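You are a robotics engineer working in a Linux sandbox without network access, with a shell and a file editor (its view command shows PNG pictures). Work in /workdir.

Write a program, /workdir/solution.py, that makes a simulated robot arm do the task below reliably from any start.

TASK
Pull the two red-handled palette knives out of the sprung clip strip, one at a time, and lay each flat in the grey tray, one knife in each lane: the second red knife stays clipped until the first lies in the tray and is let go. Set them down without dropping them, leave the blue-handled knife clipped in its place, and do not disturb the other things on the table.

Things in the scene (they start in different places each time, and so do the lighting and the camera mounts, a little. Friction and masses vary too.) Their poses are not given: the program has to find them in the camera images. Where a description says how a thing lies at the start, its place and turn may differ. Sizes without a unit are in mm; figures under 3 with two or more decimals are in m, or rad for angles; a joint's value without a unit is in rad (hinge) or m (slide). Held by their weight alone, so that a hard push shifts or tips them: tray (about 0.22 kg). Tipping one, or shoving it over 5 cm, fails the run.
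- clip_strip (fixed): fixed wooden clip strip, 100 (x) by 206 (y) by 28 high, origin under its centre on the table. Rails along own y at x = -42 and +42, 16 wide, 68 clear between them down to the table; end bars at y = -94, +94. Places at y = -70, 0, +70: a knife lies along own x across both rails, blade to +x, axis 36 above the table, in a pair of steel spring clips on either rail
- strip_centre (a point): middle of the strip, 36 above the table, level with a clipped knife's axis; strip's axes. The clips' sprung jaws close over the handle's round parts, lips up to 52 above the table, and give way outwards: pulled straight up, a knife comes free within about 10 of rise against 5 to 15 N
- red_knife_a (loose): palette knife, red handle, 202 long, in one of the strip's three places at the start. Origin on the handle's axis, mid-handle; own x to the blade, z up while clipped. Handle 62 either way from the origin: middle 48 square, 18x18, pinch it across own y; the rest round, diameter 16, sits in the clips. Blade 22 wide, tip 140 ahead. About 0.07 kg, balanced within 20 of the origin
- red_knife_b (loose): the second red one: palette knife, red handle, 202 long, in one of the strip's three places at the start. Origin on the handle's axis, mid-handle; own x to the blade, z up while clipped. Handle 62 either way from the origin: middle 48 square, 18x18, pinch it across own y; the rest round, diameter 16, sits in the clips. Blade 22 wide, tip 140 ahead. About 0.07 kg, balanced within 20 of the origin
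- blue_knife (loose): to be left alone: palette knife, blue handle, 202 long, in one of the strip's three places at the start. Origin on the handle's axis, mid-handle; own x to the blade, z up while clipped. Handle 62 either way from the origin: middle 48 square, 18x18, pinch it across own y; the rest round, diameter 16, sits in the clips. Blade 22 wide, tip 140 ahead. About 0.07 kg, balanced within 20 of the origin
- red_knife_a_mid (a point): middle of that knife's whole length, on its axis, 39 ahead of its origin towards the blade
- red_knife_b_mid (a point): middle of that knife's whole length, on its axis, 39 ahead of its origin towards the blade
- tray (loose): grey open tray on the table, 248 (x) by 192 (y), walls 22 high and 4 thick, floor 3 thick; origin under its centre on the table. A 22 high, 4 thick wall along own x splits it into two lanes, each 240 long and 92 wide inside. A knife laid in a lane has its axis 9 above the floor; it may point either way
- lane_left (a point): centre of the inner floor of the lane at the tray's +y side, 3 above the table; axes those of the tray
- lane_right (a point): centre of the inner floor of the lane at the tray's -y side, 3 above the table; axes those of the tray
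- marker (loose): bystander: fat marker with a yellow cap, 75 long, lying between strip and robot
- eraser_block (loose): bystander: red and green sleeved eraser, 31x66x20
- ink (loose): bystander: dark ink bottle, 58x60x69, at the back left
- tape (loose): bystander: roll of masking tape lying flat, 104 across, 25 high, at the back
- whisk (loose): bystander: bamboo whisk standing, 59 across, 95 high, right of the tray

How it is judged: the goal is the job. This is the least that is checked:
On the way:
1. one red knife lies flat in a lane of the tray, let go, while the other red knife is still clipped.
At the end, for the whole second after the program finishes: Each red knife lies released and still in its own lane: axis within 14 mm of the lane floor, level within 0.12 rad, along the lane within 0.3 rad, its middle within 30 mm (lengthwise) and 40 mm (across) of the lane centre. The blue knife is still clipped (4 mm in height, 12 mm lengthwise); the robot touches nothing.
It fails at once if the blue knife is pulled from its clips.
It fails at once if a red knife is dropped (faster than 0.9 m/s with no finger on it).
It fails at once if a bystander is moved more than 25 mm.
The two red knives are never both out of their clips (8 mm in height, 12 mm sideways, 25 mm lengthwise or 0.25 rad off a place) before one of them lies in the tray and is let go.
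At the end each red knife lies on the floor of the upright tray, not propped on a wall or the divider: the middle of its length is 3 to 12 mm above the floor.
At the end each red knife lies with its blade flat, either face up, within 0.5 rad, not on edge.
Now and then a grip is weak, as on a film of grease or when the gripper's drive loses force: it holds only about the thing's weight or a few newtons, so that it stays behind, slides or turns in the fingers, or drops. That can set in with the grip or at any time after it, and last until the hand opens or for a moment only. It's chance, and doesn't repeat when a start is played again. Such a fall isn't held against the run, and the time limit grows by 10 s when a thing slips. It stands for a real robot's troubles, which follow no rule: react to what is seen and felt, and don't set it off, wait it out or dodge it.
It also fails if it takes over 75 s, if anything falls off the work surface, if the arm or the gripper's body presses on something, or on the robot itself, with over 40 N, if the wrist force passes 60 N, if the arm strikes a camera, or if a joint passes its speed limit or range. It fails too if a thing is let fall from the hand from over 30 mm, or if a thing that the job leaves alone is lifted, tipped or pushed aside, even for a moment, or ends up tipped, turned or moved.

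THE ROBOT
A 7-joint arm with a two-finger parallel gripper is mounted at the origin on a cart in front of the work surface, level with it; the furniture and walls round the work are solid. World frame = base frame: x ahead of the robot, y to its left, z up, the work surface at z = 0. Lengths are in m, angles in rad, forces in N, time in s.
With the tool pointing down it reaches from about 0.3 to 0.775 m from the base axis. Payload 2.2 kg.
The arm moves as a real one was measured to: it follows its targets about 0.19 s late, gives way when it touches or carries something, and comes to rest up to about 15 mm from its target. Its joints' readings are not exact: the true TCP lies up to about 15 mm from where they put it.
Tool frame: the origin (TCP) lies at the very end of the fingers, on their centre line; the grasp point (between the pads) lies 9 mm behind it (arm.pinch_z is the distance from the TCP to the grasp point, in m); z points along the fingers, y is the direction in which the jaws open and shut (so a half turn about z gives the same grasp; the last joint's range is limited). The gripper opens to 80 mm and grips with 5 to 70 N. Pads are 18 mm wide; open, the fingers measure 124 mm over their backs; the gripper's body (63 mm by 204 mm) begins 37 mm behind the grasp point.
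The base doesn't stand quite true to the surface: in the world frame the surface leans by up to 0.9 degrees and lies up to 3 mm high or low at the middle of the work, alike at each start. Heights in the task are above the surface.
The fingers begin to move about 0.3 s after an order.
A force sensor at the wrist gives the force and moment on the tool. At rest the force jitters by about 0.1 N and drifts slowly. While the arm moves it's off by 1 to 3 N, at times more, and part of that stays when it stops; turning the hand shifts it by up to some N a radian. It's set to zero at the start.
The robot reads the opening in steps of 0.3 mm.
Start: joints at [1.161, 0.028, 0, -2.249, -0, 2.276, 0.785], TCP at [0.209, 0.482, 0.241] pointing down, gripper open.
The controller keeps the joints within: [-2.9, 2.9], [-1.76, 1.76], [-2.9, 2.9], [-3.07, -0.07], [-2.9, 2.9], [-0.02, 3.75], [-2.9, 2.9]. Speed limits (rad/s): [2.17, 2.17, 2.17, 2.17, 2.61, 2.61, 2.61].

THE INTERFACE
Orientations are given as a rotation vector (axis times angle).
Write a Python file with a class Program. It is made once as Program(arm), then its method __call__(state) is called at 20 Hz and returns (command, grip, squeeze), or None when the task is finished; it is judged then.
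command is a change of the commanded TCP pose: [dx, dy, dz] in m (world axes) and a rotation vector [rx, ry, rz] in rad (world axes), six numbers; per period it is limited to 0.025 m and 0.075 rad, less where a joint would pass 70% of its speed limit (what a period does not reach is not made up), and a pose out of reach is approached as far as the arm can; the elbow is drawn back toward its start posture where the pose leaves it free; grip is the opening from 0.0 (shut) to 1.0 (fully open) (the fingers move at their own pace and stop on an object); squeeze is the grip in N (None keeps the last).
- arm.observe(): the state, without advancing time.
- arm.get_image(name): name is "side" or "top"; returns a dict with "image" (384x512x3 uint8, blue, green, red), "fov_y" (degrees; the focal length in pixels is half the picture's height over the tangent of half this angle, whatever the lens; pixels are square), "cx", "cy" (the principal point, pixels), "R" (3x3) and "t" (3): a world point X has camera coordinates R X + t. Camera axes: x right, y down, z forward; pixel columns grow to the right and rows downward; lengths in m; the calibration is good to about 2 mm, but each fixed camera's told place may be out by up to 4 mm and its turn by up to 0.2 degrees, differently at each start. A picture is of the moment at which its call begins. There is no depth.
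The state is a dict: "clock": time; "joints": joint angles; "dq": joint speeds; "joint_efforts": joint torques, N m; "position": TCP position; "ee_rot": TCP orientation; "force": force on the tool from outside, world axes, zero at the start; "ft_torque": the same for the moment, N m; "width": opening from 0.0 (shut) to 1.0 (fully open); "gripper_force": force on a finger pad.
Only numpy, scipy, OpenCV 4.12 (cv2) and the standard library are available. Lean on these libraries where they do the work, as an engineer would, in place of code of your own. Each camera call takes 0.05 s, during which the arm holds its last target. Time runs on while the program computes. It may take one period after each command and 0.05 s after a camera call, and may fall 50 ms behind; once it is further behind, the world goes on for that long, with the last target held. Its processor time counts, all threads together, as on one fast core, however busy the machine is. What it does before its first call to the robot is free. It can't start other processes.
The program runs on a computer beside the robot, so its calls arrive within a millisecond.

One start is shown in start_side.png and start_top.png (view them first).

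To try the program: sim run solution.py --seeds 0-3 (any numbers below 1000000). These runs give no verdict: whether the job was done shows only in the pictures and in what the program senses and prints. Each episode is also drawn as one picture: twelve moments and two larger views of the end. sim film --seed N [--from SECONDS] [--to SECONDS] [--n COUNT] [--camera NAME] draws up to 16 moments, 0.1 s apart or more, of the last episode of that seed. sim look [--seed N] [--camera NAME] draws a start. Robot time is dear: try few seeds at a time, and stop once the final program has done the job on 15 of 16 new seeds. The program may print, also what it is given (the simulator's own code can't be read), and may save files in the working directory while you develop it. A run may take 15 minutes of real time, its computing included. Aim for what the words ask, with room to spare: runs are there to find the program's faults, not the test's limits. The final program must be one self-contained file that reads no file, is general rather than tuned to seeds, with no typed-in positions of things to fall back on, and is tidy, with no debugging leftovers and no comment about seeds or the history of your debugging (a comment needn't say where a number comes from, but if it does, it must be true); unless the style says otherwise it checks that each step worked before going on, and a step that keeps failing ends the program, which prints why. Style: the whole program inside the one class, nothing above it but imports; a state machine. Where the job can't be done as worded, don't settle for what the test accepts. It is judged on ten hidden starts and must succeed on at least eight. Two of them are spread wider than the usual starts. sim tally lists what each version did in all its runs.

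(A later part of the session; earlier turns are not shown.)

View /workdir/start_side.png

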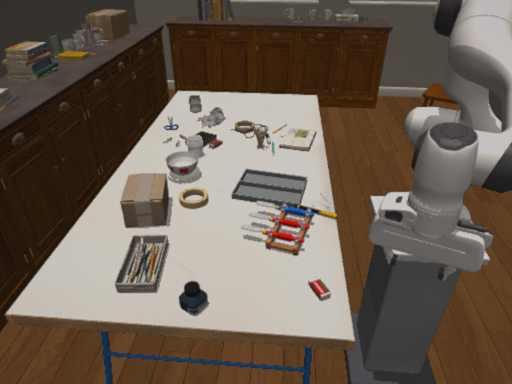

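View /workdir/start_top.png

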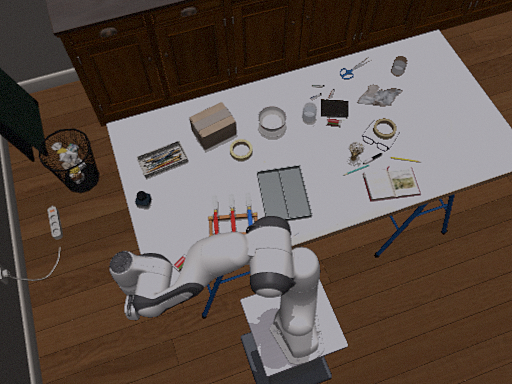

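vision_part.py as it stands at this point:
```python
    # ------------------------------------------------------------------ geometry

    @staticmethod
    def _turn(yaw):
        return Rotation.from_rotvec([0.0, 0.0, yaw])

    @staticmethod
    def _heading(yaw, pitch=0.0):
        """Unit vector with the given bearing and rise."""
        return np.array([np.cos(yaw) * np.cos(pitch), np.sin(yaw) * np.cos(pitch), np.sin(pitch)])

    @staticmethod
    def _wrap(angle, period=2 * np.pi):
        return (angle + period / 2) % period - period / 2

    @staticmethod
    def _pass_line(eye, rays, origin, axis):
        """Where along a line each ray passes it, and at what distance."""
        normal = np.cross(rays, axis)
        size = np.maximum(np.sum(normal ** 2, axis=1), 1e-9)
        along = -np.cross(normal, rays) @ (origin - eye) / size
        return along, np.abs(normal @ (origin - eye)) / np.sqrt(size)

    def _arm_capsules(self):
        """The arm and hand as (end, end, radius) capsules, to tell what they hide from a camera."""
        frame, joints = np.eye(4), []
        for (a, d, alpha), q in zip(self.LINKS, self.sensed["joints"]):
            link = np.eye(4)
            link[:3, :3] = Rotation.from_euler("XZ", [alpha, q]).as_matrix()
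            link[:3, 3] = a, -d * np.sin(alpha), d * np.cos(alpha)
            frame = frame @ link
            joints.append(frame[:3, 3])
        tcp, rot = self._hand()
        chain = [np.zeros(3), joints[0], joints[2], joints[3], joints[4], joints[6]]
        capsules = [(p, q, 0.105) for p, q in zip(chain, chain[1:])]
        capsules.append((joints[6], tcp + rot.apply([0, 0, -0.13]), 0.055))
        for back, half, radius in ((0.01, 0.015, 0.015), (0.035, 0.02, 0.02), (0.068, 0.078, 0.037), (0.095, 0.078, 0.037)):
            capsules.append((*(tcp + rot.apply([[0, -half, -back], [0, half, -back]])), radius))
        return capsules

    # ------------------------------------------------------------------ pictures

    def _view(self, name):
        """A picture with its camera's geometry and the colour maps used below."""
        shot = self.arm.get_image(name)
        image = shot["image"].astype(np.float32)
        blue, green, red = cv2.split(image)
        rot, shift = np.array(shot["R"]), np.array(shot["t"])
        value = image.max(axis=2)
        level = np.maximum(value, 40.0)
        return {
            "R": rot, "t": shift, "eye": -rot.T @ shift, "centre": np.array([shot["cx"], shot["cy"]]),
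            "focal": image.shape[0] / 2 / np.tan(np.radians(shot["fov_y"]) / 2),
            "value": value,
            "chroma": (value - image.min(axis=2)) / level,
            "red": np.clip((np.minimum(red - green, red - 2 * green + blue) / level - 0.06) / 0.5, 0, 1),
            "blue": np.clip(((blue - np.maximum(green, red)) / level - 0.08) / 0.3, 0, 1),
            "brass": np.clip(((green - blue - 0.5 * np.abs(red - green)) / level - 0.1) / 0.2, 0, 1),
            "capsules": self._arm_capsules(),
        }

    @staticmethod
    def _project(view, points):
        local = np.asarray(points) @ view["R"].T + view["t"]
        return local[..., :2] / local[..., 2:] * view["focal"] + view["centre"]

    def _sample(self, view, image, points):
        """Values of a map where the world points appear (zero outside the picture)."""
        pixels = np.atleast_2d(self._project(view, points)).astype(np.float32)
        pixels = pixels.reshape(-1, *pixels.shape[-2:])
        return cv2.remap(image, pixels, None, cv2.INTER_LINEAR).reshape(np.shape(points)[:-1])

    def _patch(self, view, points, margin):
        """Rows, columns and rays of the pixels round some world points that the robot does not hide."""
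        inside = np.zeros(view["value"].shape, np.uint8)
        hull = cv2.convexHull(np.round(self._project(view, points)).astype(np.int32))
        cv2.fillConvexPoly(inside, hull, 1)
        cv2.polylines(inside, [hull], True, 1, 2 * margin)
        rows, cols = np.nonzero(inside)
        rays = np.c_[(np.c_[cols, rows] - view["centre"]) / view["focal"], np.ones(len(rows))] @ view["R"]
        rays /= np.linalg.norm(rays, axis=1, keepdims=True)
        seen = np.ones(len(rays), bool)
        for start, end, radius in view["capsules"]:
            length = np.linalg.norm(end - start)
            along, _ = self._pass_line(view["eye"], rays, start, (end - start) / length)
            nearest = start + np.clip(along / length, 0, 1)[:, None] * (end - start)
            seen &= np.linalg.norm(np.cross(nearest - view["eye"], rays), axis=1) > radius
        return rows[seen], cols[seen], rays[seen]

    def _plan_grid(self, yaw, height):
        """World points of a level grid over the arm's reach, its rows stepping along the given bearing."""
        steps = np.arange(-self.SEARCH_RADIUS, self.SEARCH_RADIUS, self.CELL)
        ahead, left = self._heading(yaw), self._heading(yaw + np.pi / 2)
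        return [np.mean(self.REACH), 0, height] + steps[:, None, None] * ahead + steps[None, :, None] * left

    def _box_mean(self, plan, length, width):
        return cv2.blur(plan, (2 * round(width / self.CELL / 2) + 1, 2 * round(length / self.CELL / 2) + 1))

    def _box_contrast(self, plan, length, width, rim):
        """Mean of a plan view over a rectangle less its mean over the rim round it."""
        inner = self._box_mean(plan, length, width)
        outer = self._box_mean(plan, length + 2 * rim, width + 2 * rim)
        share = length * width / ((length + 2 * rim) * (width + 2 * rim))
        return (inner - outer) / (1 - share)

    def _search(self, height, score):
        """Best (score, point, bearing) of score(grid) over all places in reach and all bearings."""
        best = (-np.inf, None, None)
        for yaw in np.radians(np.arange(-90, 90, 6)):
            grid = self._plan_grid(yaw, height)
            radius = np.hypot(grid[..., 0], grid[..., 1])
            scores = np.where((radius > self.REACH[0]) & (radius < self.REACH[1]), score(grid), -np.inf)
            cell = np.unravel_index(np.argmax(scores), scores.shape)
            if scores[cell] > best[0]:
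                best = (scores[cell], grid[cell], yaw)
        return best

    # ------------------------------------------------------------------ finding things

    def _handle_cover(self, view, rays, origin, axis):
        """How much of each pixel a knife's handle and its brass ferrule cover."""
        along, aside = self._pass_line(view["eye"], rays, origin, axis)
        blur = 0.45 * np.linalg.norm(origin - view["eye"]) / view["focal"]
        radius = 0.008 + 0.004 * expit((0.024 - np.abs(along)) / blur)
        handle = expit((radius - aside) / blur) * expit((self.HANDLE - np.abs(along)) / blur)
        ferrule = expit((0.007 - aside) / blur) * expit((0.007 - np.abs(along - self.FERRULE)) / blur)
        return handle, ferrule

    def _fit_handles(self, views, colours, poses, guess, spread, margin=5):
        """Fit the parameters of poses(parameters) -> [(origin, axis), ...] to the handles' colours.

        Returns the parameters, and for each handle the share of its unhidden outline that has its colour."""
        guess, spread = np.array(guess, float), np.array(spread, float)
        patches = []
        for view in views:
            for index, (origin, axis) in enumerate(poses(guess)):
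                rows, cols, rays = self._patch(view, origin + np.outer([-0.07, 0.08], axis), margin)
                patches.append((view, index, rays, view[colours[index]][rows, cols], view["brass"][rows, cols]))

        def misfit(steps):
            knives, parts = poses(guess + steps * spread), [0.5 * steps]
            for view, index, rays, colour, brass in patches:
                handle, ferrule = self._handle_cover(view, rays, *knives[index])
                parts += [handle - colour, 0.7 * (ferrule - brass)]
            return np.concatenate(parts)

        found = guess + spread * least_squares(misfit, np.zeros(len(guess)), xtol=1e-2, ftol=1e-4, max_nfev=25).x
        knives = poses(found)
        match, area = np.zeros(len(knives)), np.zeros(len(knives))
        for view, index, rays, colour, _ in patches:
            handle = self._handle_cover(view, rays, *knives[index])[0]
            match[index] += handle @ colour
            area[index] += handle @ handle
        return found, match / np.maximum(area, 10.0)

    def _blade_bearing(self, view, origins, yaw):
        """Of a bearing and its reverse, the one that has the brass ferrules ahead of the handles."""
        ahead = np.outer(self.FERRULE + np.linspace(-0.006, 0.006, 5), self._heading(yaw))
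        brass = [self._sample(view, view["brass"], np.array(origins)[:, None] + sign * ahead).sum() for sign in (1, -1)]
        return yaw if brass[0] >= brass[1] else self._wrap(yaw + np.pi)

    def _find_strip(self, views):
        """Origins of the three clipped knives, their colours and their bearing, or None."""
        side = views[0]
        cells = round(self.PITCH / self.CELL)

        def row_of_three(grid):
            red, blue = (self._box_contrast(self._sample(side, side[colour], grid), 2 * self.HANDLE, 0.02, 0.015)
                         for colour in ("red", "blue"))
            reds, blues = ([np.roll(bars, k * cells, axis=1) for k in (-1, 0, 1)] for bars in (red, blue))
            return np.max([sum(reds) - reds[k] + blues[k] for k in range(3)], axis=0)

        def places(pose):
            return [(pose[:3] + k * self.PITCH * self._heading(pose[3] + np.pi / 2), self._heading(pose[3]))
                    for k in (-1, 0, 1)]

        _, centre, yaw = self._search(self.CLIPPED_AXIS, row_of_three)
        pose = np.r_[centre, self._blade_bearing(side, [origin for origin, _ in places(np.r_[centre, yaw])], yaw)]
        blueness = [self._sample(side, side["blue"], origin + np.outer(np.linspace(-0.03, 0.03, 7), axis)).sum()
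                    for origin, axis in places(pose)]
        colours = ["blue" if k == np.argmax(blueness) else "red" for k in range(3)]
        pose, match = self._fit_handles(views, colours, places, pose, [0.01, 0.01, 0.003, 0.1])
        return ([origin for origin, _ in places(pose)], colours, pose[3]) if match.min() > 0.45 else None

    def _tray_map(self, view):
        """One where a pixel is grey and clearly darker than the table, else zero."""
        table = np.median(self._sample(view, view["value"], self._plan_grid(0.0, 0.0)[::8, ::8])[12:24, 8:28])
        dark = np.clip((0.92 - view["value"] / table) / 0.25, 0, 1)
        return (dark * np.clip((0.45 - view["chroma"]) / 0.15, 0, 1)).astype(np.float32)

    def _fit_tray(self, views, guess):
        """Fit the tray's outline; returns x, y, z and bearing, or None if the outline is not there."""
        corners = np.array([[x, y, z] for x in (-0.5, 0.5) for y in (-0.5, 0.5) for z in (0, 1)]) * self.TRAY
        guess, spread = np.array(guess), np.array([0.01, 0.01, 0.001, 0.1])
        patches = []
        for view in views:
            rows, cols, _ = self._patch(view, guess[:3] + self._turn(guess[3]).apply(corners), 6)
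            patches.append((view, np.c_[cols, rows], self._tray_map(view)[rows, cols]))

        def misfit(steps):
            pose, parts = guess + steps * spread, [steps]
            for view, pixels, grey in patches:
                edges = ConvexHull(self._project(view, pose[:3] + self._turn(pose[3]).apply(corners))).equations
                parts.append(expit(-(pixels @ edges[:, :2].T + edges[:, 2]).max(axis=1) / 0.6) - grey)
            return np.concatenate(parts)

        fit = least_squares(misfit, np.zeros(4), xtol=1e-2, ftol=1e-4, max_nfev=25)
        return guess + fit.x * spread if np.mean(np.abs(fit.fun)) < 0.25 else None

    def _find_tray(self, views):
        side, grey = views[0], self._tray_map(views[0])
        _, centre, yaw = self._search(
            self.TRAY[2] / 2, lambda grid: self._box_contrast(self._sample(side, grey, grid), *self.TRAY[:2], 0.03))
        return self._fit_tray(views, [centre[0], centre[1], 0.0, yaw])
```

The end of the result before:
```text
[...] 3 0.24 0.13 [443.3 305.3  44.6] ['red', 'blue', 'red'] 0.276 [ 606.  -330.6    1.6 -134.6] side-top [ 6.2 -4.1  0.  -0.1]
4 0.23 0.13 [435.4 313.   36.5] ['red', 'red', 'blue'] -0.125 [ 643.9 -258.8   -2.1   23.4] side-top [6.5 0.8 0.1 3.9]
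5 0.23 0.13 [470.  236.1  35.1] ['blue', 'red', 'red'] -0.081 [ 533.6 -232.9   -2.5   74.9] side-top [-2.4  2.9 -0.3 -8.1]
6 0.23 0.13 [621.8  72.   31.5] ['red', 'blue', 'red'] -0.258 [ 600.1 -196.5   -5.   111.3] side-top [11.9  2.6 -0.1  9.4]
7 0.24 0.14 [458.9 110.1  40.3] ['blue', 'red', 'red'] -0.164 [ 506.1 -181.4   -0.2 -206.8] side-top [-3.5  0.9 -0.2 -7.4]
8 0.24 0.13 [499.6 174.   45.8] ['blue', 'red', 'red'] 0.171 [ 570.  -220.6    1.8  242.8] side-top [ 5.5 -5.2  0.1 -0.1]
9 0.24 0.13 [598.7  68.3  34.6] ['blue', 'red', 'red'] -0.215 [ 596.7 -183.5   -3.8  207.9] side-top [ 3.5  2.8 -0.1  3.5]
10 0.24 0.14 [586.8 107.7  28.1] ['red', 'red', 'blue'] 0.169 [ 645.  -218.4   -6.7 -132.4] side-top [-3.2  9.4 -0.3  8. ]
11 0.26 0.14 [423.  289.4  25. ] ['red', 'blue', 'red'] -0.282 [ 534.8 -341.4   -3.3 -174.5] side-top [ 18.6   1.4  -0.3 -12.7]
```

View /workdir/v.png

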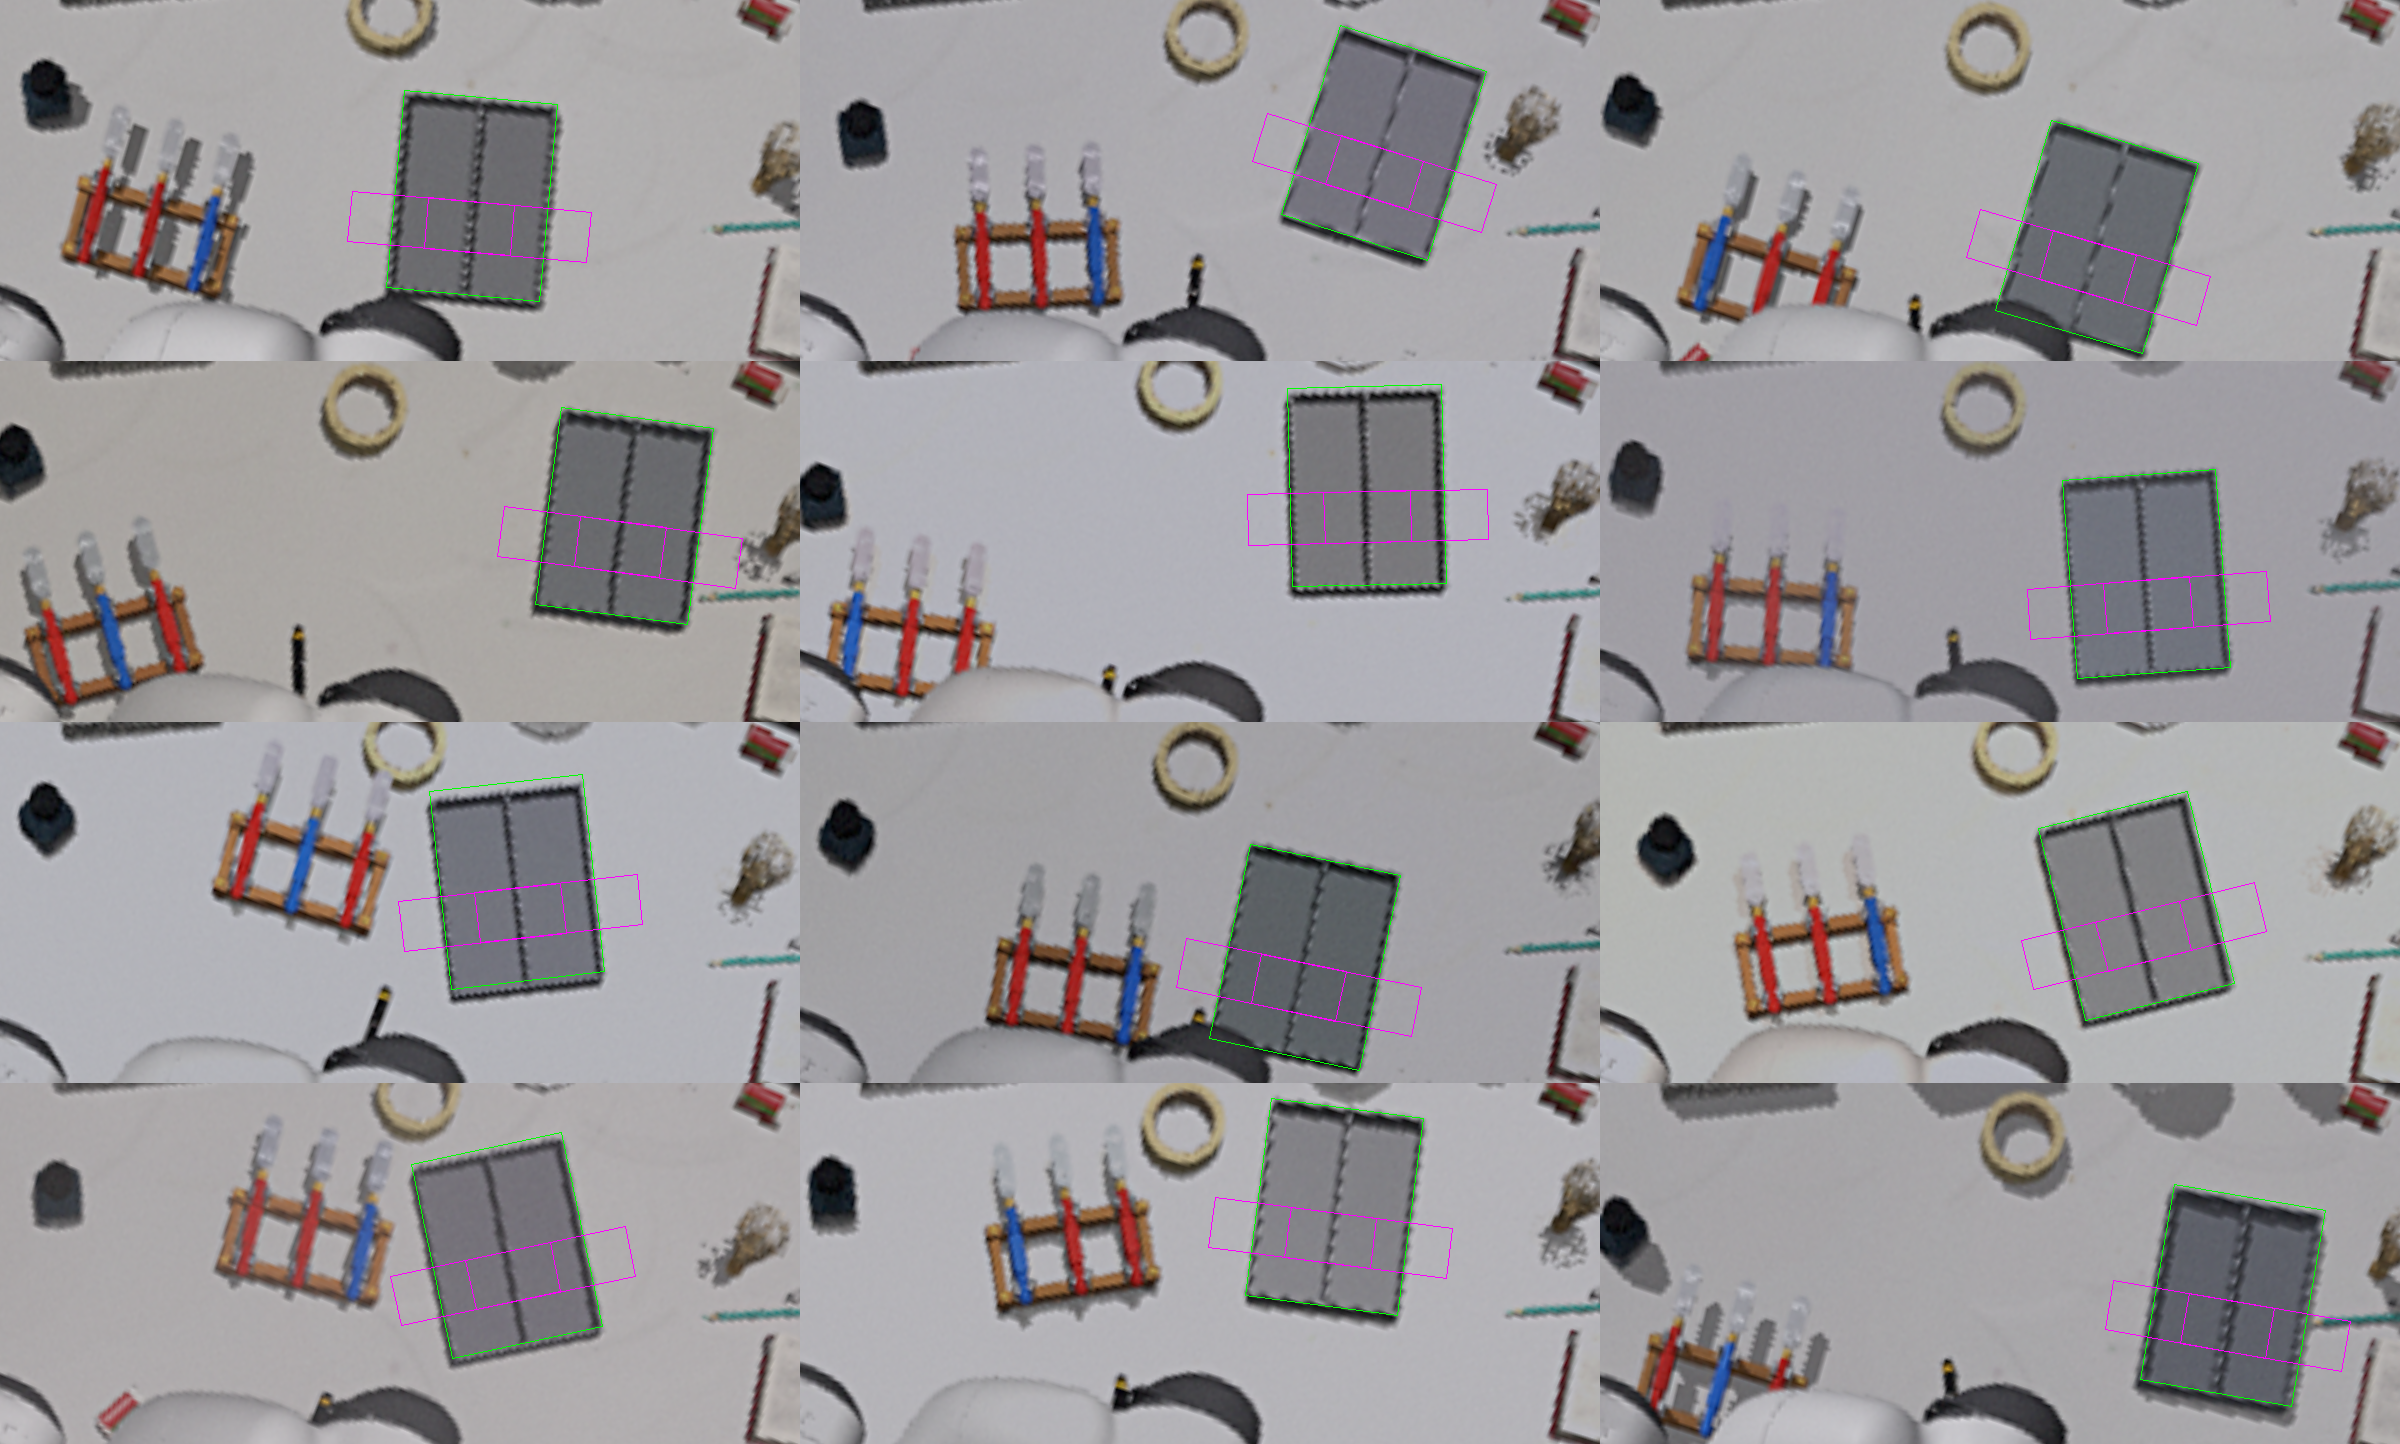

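```bash
cd /workdir; cat > head.py <<'E'
from collections import deque

import cv2
import numpy as np
from scipy.optimize import least_squares
from scipy.spatial import ConvexHull
from scipy.spatial.transform import Rotation
from scipy.special import expit


class Program:
    """Moves the two red palette knives from the clip strip to the two lanes of the tray.

    A state machine. Each state is a generator that yields one command per period and returns the next state:

        survey -> sight -> touch -> grasp -> pull -> carry -> set_down -> inspect -> grasp (second knife) ...

    A knife that is missed, lost or badly laid leads to `locate`, which finds it again and goes back to `sight`.
    Positions are those seen by the side camera; `offset` takes the arm's own readings into that frame.
    """

    PERIOD = 0.05
    OPENING = 0.08
    PAD = (0.018, 0.008, 0.014)         # the dark end of a finger: width, thickness, length
    LINKS = ((0, 0.333, 0), (0, 0, -np.pi / 2), (0, 0.316, np.pi / 2), (0.0825, 0, np.pi / 2),
             (-0.0825, 0.384, -np.pi / 2), (0, 0, np.pi / 2), (0.088, 0, np.pi / 2))    # a, d, alpha
    REACH = (0.28, 0.82)
    SEARCH_RADIUS, CELL = 0.7, 0.005

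    HANDLE, FERRULE, TIP, MIDDLE = 0.062, 0.069, 0.14, 0.039    # along a knife, from its origin
    HALF_GRIP = 0.009                   # half the side of the handle's square part
    PITCH, CLIPPED_AXIS = 0.07, 0.036
    TRAY = np.array([0.248, 0.192, 0.022])
    LANE, LANE_CENTRE, LAID_AXIS = np.array([0.24, 0.092]), 0.048, 0.012

    BITE = 0.004                        # fingertips below the handle's axis; clears the strip's end bars
    CARRY_HEIGHT = 0.14                 # a knife that swings down in the fingers still clears the tray
    LEAN, INSET = 0.22, 0.003           # keep the hand's outer end away from things beside the tray
    LIGHT, FIRM = 10.0, 50.0            # squeeze, N
    CONTACT, PULL_LIMIT = 3.0, 35.0     # N
    TRIES = 4

    def __init__(self, arm):
        self.arm = arm
        self.sensed = None
        self.state = self._survey()
        self.failures = {}
        self.grip, self.squeeze = 1.0, self.LIGHT
        self.aim = self.home = None     # x, y, z, yaw, lean, as the arm reads them
        self.trail = deque(maxlen=4)    # the aims that the arm's lag has not yet let through
        self.offset = np.zeros(3)
        self.strip_offset = None        # the offset at the strip, once measured by sight and touch
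        self.top_shift = np.zeros(3)    # brings the top camera into line with the side camera
        self.clutter = None             # per camera, the red pixels that are no knife
        self.tray = None                # x, y, z, bearing
        self.waiting = []               # (origin, axis) of the red knives not yet started on
        self.laid = {}                  # lane (+1 left, -1 right) -> (origin, axis)
        self.knife = self.place = None  # (origin, axis) of the present knife, and of its place in the strip
        self.held = None                # its origin and axis in the tool frame
        self.lane = None

    def __call__(self, state):
        self.sensed = state
        while self.state is not None:
            try:
                return next(self.state), self.grip, self.squeeze
            except StopIteration as end:
                self.state = end.value() if end.value else None
        return None

    def _retry(self, reason, state):
        """The state to try next, or None (the end) if this failure keeps coming back."""
        self.failures[reason] = self.failures.get(reason, 0) + 1
        if self.failures[reason] >= self.TRIES:
            print(f"Stopping: {reason}, {self.TRIES} times over.")
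            return None
        print(f"{self.sensed['clock']:.1f} s: {reason}; trying again.")
        return state

    # ------------------------------------------------------------------ states

    def _survey(self):
        """Find the clipped knives and the tray, with the arm still in its start pose."""
        position, rot = self._hand()
        ahead = rot.apply([1, 0, 0])
        self.home = np.r_[position, np.arctan2(ahead[1], ahead[0]), 0.0]
        self.aim = self.home.copy()
        yield from self._wait(self.PERIOD, hold=False)
        side, top = self._view("side"), self._view("top")
        strip, self.tray = self._find_strip(side), self._find_tray(side)
        if strip is None or self.tray is None:
            return self._retry("the strip or the tray was not found", self._survey)
        knives, colours = strip
        self.top_shift[:2] = self._fit_handles(
            [top], colours, lambda shift: [(origin + [*shift, 0], axis) for origin, axis in knives],
            [0, 0], [0.005, 0.005])[0]
        self.waiting = [knife for knife, colour in zip(knives, colours) if colour == "red"]
        self.waiting.sort(key=lambda knife: np.linalg.norm(knife[0] - self.tray[:3]))
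        self.clutter = [cv2.dilate(view["red"] * self._apart_from(view, self.waiting), np.ones((3, 3)))
                        for view in (side, top)]
        self.eye = side["eye"]
        self.knife = self.place = self.waiting.pop(0)
        return self._sight

    def _sight(self):
        """Show the fingertips to the side camera beside the knife, and correct the offset across its line of sight."""
        ray = self._sight_line(self.knife[0])
        spot = np.r_[self.knife[0][:2], max(self.knife[0][2], self.CLIPPED_AXIS) + self.HALF_GRIP] - 0.055 * ray
        self.grip = 0.6
        yield from self._travel(spot, self._facing_yaw(spot))
        yield from self._settle()
        apart, gap = self._view("side"), self._gap()
        yield from self._set_fingers(0.0)
        error = self._find_fingertips(apart, gap, self._view("side"))
        if error is None:
            return self._retry("the fingertips were not seen", self._sight)
        self.offset = self.offset + error
        return self._touch if self.strip_offset is None else self._grasp

    def _touch(self):
        """Follow the line of sight down on to the clipped handle: contact gives the rest of the offset."""
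        crown = self.knife[0] + [0, 0, self.HALF_GRIP]
        ray = self._sight_line(crown)
        yield from self._move(crown - 0.035 * ray)
        yield from self._settle()
        contact = yield from self._feel(crown + 0.035 * ray, 0.028)
        if contact is not None:
            self.offset = self.offset + ray * (crown[2] - contact[2]) / ray[2]
            self.strip_offset = self.offset
        yield from self._rise(crown[2] + 0.025)
        return self._grasp if contact is not None else self._retry("the handle was not felt", self._sight)

    def _grasp(self):
        """Straddle the square part of the handle and close on it."""
        origin, axis = self.knife
        yaw = self._wrap(np.arctan2(axis[1], axis[0]) - 0.3, np.pi) + 0.3    # within the last joint's range
        blocked = self.failures.get("the fingers were blocked above the handle", 0)
        self.grip = max(0.044 - 0.007 * blocked, 0.028) / self.OPENING
        yield from self._travel(np.r_[origin[:2], max(origin[2], self.CLIPPED_AXIS) + 0.032], yaw)
        yield from self._set_fingers(self.grip)
        yield from self._move(origin + [0, 0, 0.022])
        yield from self._settle()
        contact = yield from self._feel(origin - [0, 0, self.BITE], 0.03)
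        if contact is not None and contact[2] > origin[2] + 0.003:
            return self._retry("the fingers were blocked above the handle", self._locate)
        yield from self._settle() if contact is None else self._rise(contact[2] + 0.002)

        # Close lightly and give way sideways, so that the hand centres itself on a clipped handle.
        across, rest = self._heading(yaw + np.pi / 2), self.sensed["force"]
        self.squeeze = self.LIGHT
        yield from self._set_fingers(0.0, hold=False)
        self.squeeze = self.FIRM
        for _ in range(10):
            push = (self.sensed["force"] - rest) @ across
            yield self._step(self.aim + np.r_[np.clip(1e-4 * push, -0.001, 0.001) * across, 0, 0], hold=False)
        if not self._holding():
            return self._retry("the fingers did not close on the handle", self._locate)
        position, rot = self._hand()
        self.held = rot.inv().apply([origin - position, axis]) * [1, 0, 1]
        return self._pull

    def _pull(self):
        """Draw the knife straight up out of its clips, slowly at first."""
        start, rest = self._aimed_point(), self.sensed["force"]
        for command in self._move(start + [0, 0, 0.03], speed=0.04):
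            if np.linalg.norm(self.sensed["force"] - rest) > self.PULL_LIMIT:
                yield from self._move(start)
                return self._retry("the knife would not come free", self._locate)
            yield command
        yield from self._rise(self.CARRY_HEIGHT)
        return self._carry if self._holding() else self._retry("the knife stayed behind", self._locate)

    def _carry(self):
        """Take the knife above a free lane and see how it sits in the fingers."""
        far = -np.sign((self.place[0] - self.tray[:3]) @ self._heading(self.tray[3] + np.pi / 2))
        self.lane = -far if far in self.laid else far
        spot = np.r_[self._laying_pose()[0][:2], self.CARRY_HEIGHT]
        self.squeeze = self.FIRM
        for command in chain(self._travel(spot, self._facing_yaw(spot)), self._settle()):
            if not self._holding():
                return self._retry("the knife slipped out of the fingers", self._locate)
            yield command
        held = self._find_held_knife(self._view("side"))
        if held is None:
            return self._retry("the knife was not seen in the hand", self._carry)
        self.held = held
        return self._set_down

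    def _set_down(self):
        """Lower the knife until it rests on the lane's floor, and let go."""
        goal, yaw, lean = self._laying_pose()
        self.squeeze = self.LIGHT       # lets a knife that has turned in the fingers level itself on the floor
        droop = max(-self.TIP * self._hand()[1].apply(self.held[1])[2], self.HANDLE * abs(self.held[1][2]))
        yield from self._move(np.r_[goal[:2], min(goal[2] + 0.034 + droop, self.CARRY_HEIGHT)], yaw, lean)
        yield from self._settle()
        yield from self._feel(goal + [0, 0, 0.012], 0.04) if False else ()
        contact = yield from self._feel(goal - [0, 0, 0.02], 0.025)
        if not self._holding():
            self.grip = 0.03 / self.OPENING
            return self._inspect
        if contact is None or contact[2] > goal[2] + 0.012:
            self.squeeze = self.FIRM
            return self._retry("the knife did not come down on the lane's floor", self._carry)
        yield from self._set_fingers((self._gap() + 0.012) / self.OPENING, hold=False)
        return self._inspect

    def _inspect(self):
        """Lift the hand clear and check that the knife lies inside its lane."""
        position, rot = self._hand()
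        origin, axis = position + rot.apply(self.held[0]), rot.apply(self.held[1])
        yield from self._move(self._aimed_point() + [0, 0, 0.03], speed=0.08)
        yield from self._move(np.r_[self._aimed_point()[:2], self.CARRY_HEIGHT + 0.02], lean=0.0)
        yield from self._wait(0.2)

        def lying(pose):
            return [(np.r_[pose[:2], self.LAID_AXIS], self._heading(pose[2]))]

        pose, match = self._fit_handles([self._view("side")], ["red"], lying,
                                        [*origin[:2], np.arctan2(axis[1], axis[0])], [0.01, 0.01, 0.1])
        self.knife = lying(pose)[0]
        if match[0] < 0.5 or self._lane_of(self.knife) is None:
            return self._retry("the knife does not lie in its lane", self._locate)
        return self._next_knife()

    def _locate(self):
        """Open the hand, move the arm out of both cameras' way, and find the knife wherever it lies."""
        yield from self._set_fingers((max(self._gap(), 2 * self.HALF_GRIP) + 0.012) / self.OPENING, hold=False)
        yield from self._rise(self.CARRY_HEIGHT)
        self.offset = self.strip_offset
        yield from self._move(self.home[:3], self.home[3], 0.0)
        yield from self._wait(0.3)
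        views = [self._view("side"), self._view("top")]
        knife, tray = self._find_loose_knife(views), self._fit_tray(views[0], self.tray)
        if knife is None:
            return self._retry("the knife was not found on the table", self._locate)
        self.knife = knife
        self.tray = self.tray if tray is None else tray
        if self._lane_of(knife) is not None:
            return self._next_knife()
        along = (knife[0] - self.place[0]) @ self.place[1]
        clipped = self.place[0] + along * self.place[1]
        if np.linalg.norm(knife[0] - clipped) < 0.005 and knife[1] @ self.place[1] > np.cos(0.08):
            self.knife = clipped, self.place[1]
            return self._grasp
        return self._sight

    def _next_knife(self):
        """Book the present knife as laid; the state that starts on the next one, or None when both are done."""
        self.laid[self._lane_of(self.knife)] = self.knife
        if not self.waiting:
            print(f"{self.sensed['clock']:.1f} s: both red knives lie in the tray.")
            return None
        self.failures.clear()
        self.knife = self.place = self.waiting.pop(0)
        self.offset = self.strip_offset
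        return self._grasp

    # ------------------------------------------------------------------ the tray

    def _laying_pose(self):
        """TCP point, yaw and lean that put the held knife, once level, in the middle of its lane."""
        yaw = self._wrap(self.tray[3], np.pi)
        across = self.lane * self._heading(self.tray[3] + np.pi / 2)
        lean = self.LEAN * np.sign(across @ self._heading(yaw + np.pi / 2))
        origin, axis = self.held
        way = np.sign(axis[0])
        middle = [way * (origin @ axis + self.MIDDLE), origin[1], way * (origin[2] * axis[0] - origin[0] * axis[2])]
        centre = self.tray[:3] + (self.LANE_CENTRE - self.INSET) * across + [0, 0, self.LAID_AXIS]
        return centre - self._attitude(yaw, lean).apply(middle), yaw, lean

    def _lane_of(self, knife):
        """The free lane on whose floor the knife lies from end to end, or None."""
        origin, axis = knife
        ends = self._turn(-self.tray[3]).apply(origin - self.tray[:3] + np.outer([-self.HANDLE, self.TIP], axis))
        lane = np.sign(ends[:, 1].mean())
        inside = np.abs(ends[:, :2] - [0, lane * self.LANE_CENTRE]) < self.LANE / 2 - [0.0, 0.004]
        flat = abs(origin[2] - self.LAID_AXIS) < 0.006 and abs(axis[2]) < 0.08
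        straight = abs(ends[0, 1] - ends[1, 1]) < 0.25 * (self.HANDLE + self.TIP)
        return lane if inside.all() and flat and straight and lane not in self.laid else None

    # ------------------------------------------------------------------ motion

    def _hand(self):
        return self.sensed["position"] + self.offset, Rotation.from_rotvec(self.sensed["ee_rot"])

    def _aimed_point(self):
        return self.aim[:3] + self.offset

    def _gap(self):
        return self.sensed["width"] * self.OPENING

    def _holding(self):
        return 0.013 < self._gap() < 0.027

    def _attitude(self, yaw, lean):
        """The tool pointing down with its x axis on a bearing, leant about that axis."""
        return Rotation.from_euler("ZX", [yaw, np.pi + lean])

    def _step(self, aim, hold):
        """The command that shifts the aim; with `hold` it also works off the arm's steady error."""
        shift = aim[:3] - self.aim[:3]
        turn = (self._attitude(*aim[3:]) * self._attitude(*self.aim[3:]).inv()).as_rotvec()
        if hold and self.trail:
            due = self.trail[0]
            shift = shift + 0.13 * np.clip(due[:3] - self.sensed["position"], -0.01, 0.01)
            turn = turn + 0.1 * np.clip((self._attitude(*due[3:]) * self._hand()[1].inv()).as_rotvec(), -0.04, 0.04)
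        self.aim = aim
        self.trail.append(aim)
        return np.r_[shift, turn]

    def _wait(self, seconds, hold=True):
        for _ in range(round(seconds / self.PERIOD)):
            yield self._step(self.aim, hold)

    def _settle(self):
        """Wait, up to a limit, until the arm has come to rest on its aim."""
        yield from self._wait(0.2, hold=False)
        for _ in range(24):
            if np.linalg.norm(self.aim[:3] - self.sensed["position"]) < 0.0015 and np.abs(self.sensed["dq"]).max() < 0.04:
                return
            yield self._step(self.aim, hold=True)

    def _move(self, point, yaw=None, lean=None, speed=0.35):
        """A smooth straight move; `speed` is its peak speed."""
        start = self.aim
        change = np.r_[point - self.offset, start[3] if yaw is None else yaw, start[4] if lean is None else lean] - start
        distance, angle = np.linalg.norm(change[:3]), np.linalg.norm(change[3:])
        seconds = np.pi / 2 * max(distance / speed, angle / 1.25, np.sqrt(distance / 0.6), np.sqrt(angle / 3.0))
        count = int(np.ceil(seconds / self.PERIOD))
        for index in range(1, count + 1):
            yield self._step(start + change * (1 - np.cos(np.pi * index / count)) / 2, hold=False)

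    def _rise(self, height):
        point = self._aimed_point()
        yield from self._move(np.r_[point[:2], max(height, point[2])], speed=0.2)

    def _travel(self, point, yaw):
        """Go to an upright pose; a long way is gone well above the things on the table."""
        if np.linalg.norm((point - self._aimed_point())[:2]) > 0.07:
            yield from self._rise(max(point[2], self.CARRY_HEIGHT))
            yield from self._move(np.r_[point[:2], max(point[2], 0.11)], yaw, 0.0)
        else:
            yield from self._rise(point[2])
        yield from self._move(point, yaw, 0.0)

    def _feel(self, point, speed):
        """Creep towards a point. On contact, take the load off and return where the TCP was; else return None."""
        start = self.aim
        change = np.r_[point - self._aimed_point(), 0, 0]
        count = int(np.ceil(np.linalg.norm(change) / speed / self.PERIOD))
        forces = deque([self.sensed["force"][2]], maxlen=20)
        for index in range(1, count + self.trail.maxlen + 1):
            push = self.sensed["force"][2] - min(forces)
            if push > self.CONTACT:
                contact = self._hand()[0]
                yield self._step(np.r_[self.aim[:2], self.sensed["position"][2] + 0.001, self.aim[3:]], hold=False)
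                return contact
            forces.append(self.sensed["force"][2])
            yield self._step(start + change * min(index / count, 1.0), hold=push < 1.0)
        return None

    def _set_fingers(self, grip, hold=True):
        """Order an opening and wait until the fingers have reached it or stopped on something."""
        self.grip = grip
        widths = deque(maxlen=3)
        for index in range(40):
            widths.append(self.sensed["width"])
            if abs(widths[-1] - grip) < 0.015 or (index > 10 and np.ptp(widths) < 0.005):
                return
            yield self._step(self.aim, hold)

E
python3 - <<'E'
h=open('head.py').read()
h=h.replace("from collections import deque\n","from collections import deque\nfrom itertools import chain\n")
h=h.replace("        yield from self._feel(goal + [0, 0, 0.012], 0.04) if False else ()\n","")
h=h.replace("        self.top_shift = np","        self.eye = None                 # the side camera's place\n        self.top_shift = np")
v=open('vision_part.py').read()
v=v.replace('''        rot, shift = np.array(shot["R"]), np.array(shot["t"])
''','''        rot, shift = np.array(shot["R"]), np.array(shot["t"])
        if name == "top":
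            shift = shift + rot @ self.top_shift
''')
v=v.replace('''    def _arm_capsules(self):''','''    def _sight_line(self, point):
        """Unit vector from the side camera to a point."""
        return (point - self.eye) / np.linalg.norm(point - self.eye)

    def _facing_yaw(self, point):
        """The yaw at which the side camera sees the two fingers side by side."""
        ray = self._sight_line(point)
        return np.arctan2(-ray[1], -ray[0])

    def _arm_capsules(self):''').replace("chain","path")
a=v.index("    def _find_strip"); b=v.index("    def _tray_map")
v=v[:a]+'''    def _find_strip(self, side):
        """(origin, axis) of the three clipped knives and their colours, or None."""
        cells = round(self.PITCH / self.CELL)

        def row_of_three(grid):
            red, blue = (self._bars(side, side[colour], grid) for colour in ("red", "blue"))
            reds, blues = ([np.roll(bars, k * cells, axis=1) for k in (-1, 0, 1)] for bars in (red, blue))
            return np.max([sum(reds) - reds[k] + blues[k] for k in range(3)], axis=0)

        def places(pose):
            centre, across = np.r_[pose[:2], self.CLIPPED_AXIS], self._heading(pose[2] + np.pi / 2)
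            return [(centre + k * self.PITCH * across, self._heading(pose[2])) for k in (-1, 0, 1)]

        _, centre, yaw = self._search(self.CLIPPED_AXIS, row_of_three)
        origins = [origin for origin, _ in places([*centre[:2], yaw])]
        pose = [*centre[:2], self._blade_bearing(side, origins, yaw)]
        blueness = [self._sample(side, side["blue"], origin + np.outer(np.linspace(-0.03, 0.03, 7), axis)).sum()
                    for origin, axis in places(pose)]
        colours = ["blue" if k == np.argmax(blueness) else "red" for k in range(3)]
        pose, match = self._fit_handles([side], colours, places, pose, [0.01, 0.01, 0.1])
        return (places(pose), colours) if match.min() > 0.4 else None

    def _apart_from(self, view, knives):
        """A mask that is zero on the given knives' handles and one elsewhere."""
        mask = np.ones_like(view["red"])
        for origin, axis in knives:
            ends = np.round(self._project(view, origin + np.outer([-self.HANDLE, self.HANDLE], axis))).astype(int)
            cv2.line(mask, ends[0], ends[1], 0.0, round(0.032 * view["focal"] / np.linalg.norm(origin - view["eye"])))
        return mask

    def _find_loose_knife(self, views):
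        """(origin, axis) of the red knife that is neither waiting nor laid, from both cameras, or None."""
        for view, clutter in zip(views, self.clutter):
            view["red"] = view["red"] * (1 - clutter) * self._apart_from(view, self.waiting + list(self.laid.values()))

        def handle(grid):
            return sum(self._bars(view, view["red"], grid) for view in views)

        def knife(pose):
            return [(pose[:3], self._heading(*pose[3:]))]

        _, centre, yaw = max((self._search(height, handle) for height in (0.012, 0.034, 0.056)), key=lambda hit: hit[0])
        pose = [*centre, yaw, 0.0]
        for _ in range(2):
            pose, match = self._fit_handles(views, ["red"], knife, pose, [0.01, 0.01, 0.005, 0.1, 0.05])
            origin, axis = knife(pose)[0]
            if self._blade_bearing(views[0], [origin], pose[3], pose[4]) != pose[3]:
                pose[3:] = pose[3] + np.pi, -pose[4]
        return knife(pose)[0] if match[0] > 0.4 else None

    def _find_held_knife(self, side):
        """Origin and axis of the knife in the tool frame, from its ends either side of the hand, or None."""
        position, rot = self._hand()
        way = np.sign(self.held[1][0])
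        ahead, pivot = rot.apply([way, 0, 0]), position + rot.apply([0, 0, -self.BITE])
        upward = np.cross(self._sight_line(position), ahead)
        upward *= np.sign(upward[2]) / np.linalg.norm(upward)

        def knife(pose):
            axis = np.cos(pose[2]) * ahead + [0, 0, np.sin(pose[2])]
            return [(pivot + pose[0] * axis + pose[1] * upward, axis)]

        fits = [self._fit_handles([side], ["red"], knife, [self.held[0] @ self.held[1], 0, pitch], [0.01, 0.003, 0.1])
                for pitch in np.linspace(-0.9, 0.9, 7)]
        pose, match = max(fits, key=lambda fit: fit[1][0])
        origin, axis = knife(pose)[0]
        return rot.inv().apply([origin - position, axis]) if match[0] > 0.4 else None

    def _find_fingertips(self, apart, gap, shut):
        """The TCP's error across the line of sight, from pictures of the dark fingertips apart and shut, or None."""
        position, rot = self._hand()
        width, thickness, length = self.PAD
        reach, zoom, slack = 28, 4, 8     # pixels: half the window, its enlargement, the largest error looked for
        corner = np.round(self._project(shut, position)).astype(int) - reach
        window = np.s_[corner[1]:corner[1] + 2 * reach, corner[0]:corner[0] + 2 * reach]
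        black = min(view["value"][window].min() for view in (apart, shut))
        limit = black + 0.35 * (self._table_level(shut) - black)
        change = np.minimum(shut["value"][window], limit) - np.minimum(apart["value"][window], limit)
        change = cv2.resize(change.astype(np.float32), None, fx=zoom, fy=zoom, interpolation=cv2.INTER_CUBIC)

        expected = np.zeros_like(change)
        for opening, sign in ((gap, 1.0), (self._gap(), -1.0)):
            for finger in (-1, 1):
                pad = [[x * width, finger * (opening / 2 + y * thickness), -z * length]
                       for x in (-0.5, 0.5) for y in (0, 1) for z in (0, 1)]
                pixels = (self._project(shut, position + rot.apply(pad)) - corner + 0.5) * zoom - 0.5
                cv2.fillConvexPoly(expected, cv2.convexHull(np.round(pixels).astype(np.int32)), sign)
        edge = slack * zoom
        scores = cv2.matchTemplate(change, expected[edge:-edge, edge:-edge], cv2.TM_CCORR_NORMED)
        _, best, _, spot = cv2.minMaxLoc(scores)
        depth = (shut["R"] @ position + shut["t"])[2]
        return np.r_[(np.array(spot) - edge) / zoom * depth / shut["focal"], 0] @ shut["R"] if best > 0.45 else None

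    def _table_level(self, view):
        """The table's brightness, which fills most of the space ahead of the robot."""
        grid = self._plan_grid(0.0, 0.0)[::4, ::4]
        return np.median(self._sample(view, view["value"], grid)[self._in_reach(grid) & (grid[..., 0] > self.REACH[0])])

    def _tray_map(self, view):
        """One where a pixel is grey and clearly darker than the table, else zero."""
        dark = np.clip((0.92 - view["value"] / self._table_level(view)) / 0.25, 0, 1)
        return (dark * np.clip((0.45 - view["chroma"]) / 0.15, 0, 1)).astype(np.float32)

    def _fit_tray(self, side, guess):
        """Fit the tray's outline; returns its x, y, z and bearing, or None if the outline is not there."""
        corners = np.array([[x, y, z] for x in (-0.5, 0.5) for y in (-0.5, 0.5) for z in (0, 1)]) * self.TRAY
        spread = np.array([[0.01, 0, 0, 0], [0, 0.01, 0, 0], [0, 0, 0, 0.1]])
        rows, cols, _ = self._patch(side, guess[:3] + self._turn(guess[3]).apply(corners), 6)
        pixels, grey = np.c_[cols, rows], self._tray_map(side)[rows, cols]

        def misfit(steps):
            pose = guess + steps @ spread
            edges = ConvexHull(self._project(side, pose[:3] + self._turn(pose[3]).apply(corners))).equations
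            return np.r_[steps, expit(-(pixels @ edges[:, :2].T + edges[:, 2]).max(axis=1) / 0.6) - grey]

        fit = least_squares(misfit, np.zeros(3), xtol=1e-2, ftol=1e-4, max_nfev=25)
        return guess + fit.x @ spread if np.mean(np.abs(fit.fun)) < 0.25 else None

    def _find_tray(self, side):
        grey = self._tray_map(side)
        _, centre, yaw = self._search(
            self.TRAY[2] / 2, lambda grid: self._box_contrast(self._sample(side, grey, grid), *self.TRAY[:2], 0.03))
        return self._fit_tray(side, np.r_[centre[:2], 0.0, yaw])
'''
v=v.replace('''    def _search(self''','''    def _bars(self, view, colour, grid):
        """How well each point of a grid does as the middle of a handle of that colour."""
        return self._box_contrast(self._sample(view, colour, grid), 2 * self.HANDLE, 0.02, 0.015)

    def _in_reach(self, grid):
        radius = np.hypot(grid[..., 0], grid[..., 1])
        return (radius > self.REACH[0]) & (radius < self.REACH[1])

    def _search(self''').replace('''            radius = np.hypot(grid[..., 0], grid[..., 1])
            scores = np.where((radius > self.REACH[0]) & (radius < self.REACH[1]), score''','''            scores = np.where(self._in_reach(grid), score''')
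v=v.replace("origins, yaw):\n        \"\"\"Of","origins, yaw, pitch=0.0):\n        \"\"\"Of").replace("5), self._heading(yaw))","5), self._heading(yaw, pitch))")
v=v.replace("            origin, axis = knife(pose)[0]\n            if self._blade_bearing(views[0], [origin], pose[3], pose[4])","            if self._blade_bearing(views[0], [pose[:3]], *pose[3:])")
h=h.replace("self._travel(spot, self._facing_yaw(spot)), self._settle())","self._travel(spot, self._facing_yaw(spot) - np.pi / 2), self._settle())")
open('solution.py','w').write(h+v)
E
cat > devtail.py <<'E'


import pickle, os, time
Base=Program
class Program(Base):
    def __init__(s,arm):
        super().__init__(arm); s.log=[]; s.views=[]; s.last=None; s.name=None
        np.set_printoptions(precision=1,suppress=True,linewidth=200)
    def _view(s,name):
        v=super()._view(name); s.views.append((name,s.last,dict(s.sensed),s.offset.copy(),s.held,s.shot)); return v
    def __call__(s,st):
        if s.name is None:
            g=s.arm.get_image; outer=s
            class W:
                def get_image(w,n):
                    outer.shot=g(n); return outer.shot
            s.arm=W(); s.name=1
        r=Base.__call__(s,st)
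        n=s.state.__name__ if s.state else None
        if n!=s.last:
            print('%.1f'%st['clock'],n,'hand',s._hand()[0]*1e3,'off',s.offset*1e3,'gap %.1f'%(s._gap()*1e3),'knife',None if s.knife is None else np.r_[s.knife]*1e3,'held',None if s.held is None else s.held.ravel()*1e3); s.last=n
        s.log.append((n,dict(st),s.aim.copy(),s.offset.copy(),s.grip,s.squeeze))
        if r is None or (st['clock']>72 and len(s.log)%20==0):
            tag='%04d'%(abs(s.tray[0])*1e4) if s.tray is not None else 'x'
            print('tag',tag,'tray',s.tray*1e3,'top',s.top_shift*1e3,[ (l,(s._turn(-s.tray[3]).apply(k[0]+0.039*k[1]-s.tray[:3])-[0,l*.048,0])[:2]*1e3) for l,k in s.laid.items()])
            pickle.dump((s.log,s.views),open(f'data/r{tag}.pkl','wb'))
        return r
    def _feel(s,p,v):
        c=yield from Base._feel(s,p,v)
        print('   feel to',p*1e3,'contact',None if c is None else c*1e3); return c
    def _fit_handles(s,*a,**k):
        r=Base._fit_handles(s,*a,**k)
        if s.last!='_carry': print('   fit',r[0]*1e3,r[1]*100)
        return r
    def _grasp(s):
        r=yield from Base._grasp(s)
        p,rot=s._hand(); print('   grasp err (tool)',rot.inv().apply(s.knife[0]-p)*1e3,'F',s.sensed['force']); return r
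E
cat solution.py devtail.py > dev.py; sim run dev.py --seeds 0
```

```text
seed 0: stopped at 75.00 s: out of time (75.0 s, 2.1 s of it while the program computed)
  peaks (forces smoothed over 0.04 s; joint_speed as a share of its limit): {'wrist_N': 10.0, 'joint_speed': 0.59}
  printed:
    0.0 _survey hand [209.9 481.6 242. ] off [0. 0. 0.] gap 80.0 knife None held None
       fit [ 438.8  249.1 -295. ] [86.8 87.4 86. ]
       fit [ 4.1 -5.9] [ 98.  105.6 101. ]
    0.1 _sight hand [209.9 481.6 242. ] off [0. 0. 0.] gap 80.0 knife [ 418.5  182.1   36.   956.8 -290.7    0. ] held None
    4.8 _touch hand [413.6 227.7  74.2] off [-7.1  3.3 -5.9] gap 1.0 knife [ 418.5  182.1   36.   956.8 -290.7    0. ] held None
       feel to [417.2 155.5  22.3] contact [419.1 179.5  42.8]
    8.1 _grasp hand [421.9 180.5  48. ] off [-7.   5.9 -3.7] gap 0.5 knife [ 418.5  182.1   36.   956.8 -290.7    0. ] held None
       feel to [418.5 182.1  32. ] contact None
       grasp err (tool) [-2.6 -0.1 -5.2] F [ 0.6 -2.2  0.4]
    15.8 _pull hand [420.9 181.3  30.8] off [-7.   5.9 -3.7] gap 17.6 knife [ 418.5  182.1   36.   956.8 -290.7    0. ] held [  -2.6   -0.    -5.2 1000.     0.     1. ]
    17.6 _carry hand [425.3 186.3 117.2] off [-7.   5.9 -3.7] gap 17.6 knife [ 418.5  182.1   36.   956.8 -290.7    0. ] held [  -2.6   -0.    -5.2 1000.     0.     1. ]
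    20.7 _set_down hand [ 456.2 -191.5  139.1] off [-7.   5.9 -3.7] gap 17.6 knife [ 418.5  182.1   36.   956.8 -290.7    0. ] held [ 22.4   2.7  -4.3 976.4   1.6 213.1]
       feel to [ 433.  -183.8  -17.4] contact [ 433.8 -184.5    5.5]
    26.0 _inspect hand [ 434.5 -186.6    6.3] off [-7.   5.9 -3.7] gap 29.2 knife [ 418.5  182.1   36.   956.8 -290.7    0. ] held [ 22.4   2.7  -4.3 976.4   1.6 213.1]
       fit [ 437.3 -168.4 -321.2] [104.9]
    27.5 s: the knife does not lie in its lane; trying again.
    27.5 _locate hand [ 444.8 -191.3  155.6] off [-7.   5.9 -3.7] gap 29.9 knife [ 437.3 -168.4   12.   948.8 -315.7    0. ] held [ 22.4   2.7  -4.3 976.4   1.6 213.1]
       fit [ 437.4 -179.3    6.  -313.6  -16.1] [99.6]
       fit [ 437.4 -179.3    6.  -314.1  -17.2] [99.7]
    31.6 _sight hand [209.8 484.  240.9] off [-7.   5.9 -3.7] gap 42.0 knife [ 437.4 -179.3    6.   950.9 -308.9  -17.2] held [ 22.4   2.7  -4.3 976.4   1.6 213.1]
    37.9 _grasp hand [ 441.1 -131.1   69.6] off [-4.4  8.5 -7.4] gap 1.0 knife [ 437.4 -179.3    6.   950.9 -308.9  -17.2] held [ 22.4   2.7  -4.3 976.4   1.6 213.1]
       feel to [ 437.4 -179.3    2. ] contact [ 435.7 -178.7   15.2]
    42.9 s: the fingers were blocked above the handle; trying again.
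       grasp err (tool) [1.7 0.1 9.2] F [-2.  -0.3  8.3]
    42.9 _locate hand [ 435.8 -178.7   15.2] off [-4.4  8.5 -7.4] gap 44.0 knife [ 437.4 -179.3    6.   950.9 -308.9  -17.2] held [ 22.4   2.7  -4.3 976.4   1.6 213.1]
       fit [ 439.  -177.     6.2 -335.9  -20.8] [101.8]
       fit [ 439.1 -177.     6.1 -336.9  -22.3] [101.8]
    47.9 _grasp hand [209.6 480.5 238.4] off [-7.   5.9 -3.7] gap 56.1 knife [ 438.8  249.1   36.   956.8 -290.7    0. ] held [ 22.4   2.7  -4.3 976.4   1.6 213.1]
       feel to [438.8 249.1  32. ] contact None
       grasp err (tool) [-1.1  0.  -6. ] F [-0.6 -2.3  1.1]
    55.8 _pull hand [439.9 248.8  30. ] off [-7.   5.9 -3.7] gap 17.6 knife [ 438.8  249.1   36.   956.8 -290.7    0. ] held [  -1.1    0.    -6.  1000.    -0.    -3.1]
    57.6 _carry hand [447.4 255.2 115.1] off [-7.   5.9 -3.7] gap 17.6 knife [ 438.8  249.1   36.   956.8 -290.7    0. ] held [  -1.1    0.    -6.  1000.    -0.    -3.1]
    60.6 _set_down hand [481.7 -96.6 139.7] off [-7.   5.9 -3.7] gap 17.6 knife [ 438.8  249.1   36.   956.8 -290.7    0. ] held [ -29.5    5.4   -5.1  960.9   -2.3 -279.3]
       feel to [507.8 -99.  -19.6] contact [508.3 -99.3   5.5]
    65.3 _inspect hand [509.3 -99.5   6.2] off [-7.   5.9 -3.7] gap 24.1 knife [ 438.8  249.1   36.   956.8 -290.7    0. ] held [ -29.5    5.4   -5.1  960.9   -2.3 -279.3]
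       fit [ 514.3  -86.8 -360.4] [104.1]
    66.9 s: the knife does not lie in its lane; trying again.
    66.9 _locate hand [523.8 -98.6 158. ] off [-7.   5.9 -3.7] gap 29.9 knife [ 514.3  -86.8   12.   935.8 -352.6    0. ] held [ -29.5    5.4   -5.1  960.9   -2.3 -279.3]
       fit [ 514.6  -94.3    7.7 -357.7  -18.4] [97.7]
       fit [ 514.7  -94.4    7.6 -358.8  -19.8] [97.8]
    70.7 _sight hand [209.9 479.9 242.3] off [-7.   5.9 -3.7] gap 42.0 knife [ 514.7  -94.4    7.6  936.1 -351.1  -19.8] held [ -29.5    5.4   -5.1  960.9   -2.3 -279.3]
    tag 5060 tray [ 506.1 -151.7    0.  -332.3] top [ 4.1 -5.9  0. ] [(np.float64(-1.0), array([-16.1,   2. ]))]
    tag 5060 tray [ 506.1 -151.7    0.  -332.3] top [ 4.1 -5.9  0. ] [(np.float64(-1.0), array([-16.1,   2. ]))]
    tag 5060 tray [ 506.1 -151.7    0.  -332.3] top [ 4.1 -5.9  0. ] [(np.float64(-1.0), array([-16.1,   2. ]))]
seed 0 drawn, picture: /workdir/pics/film_14_0.png
1 run
```

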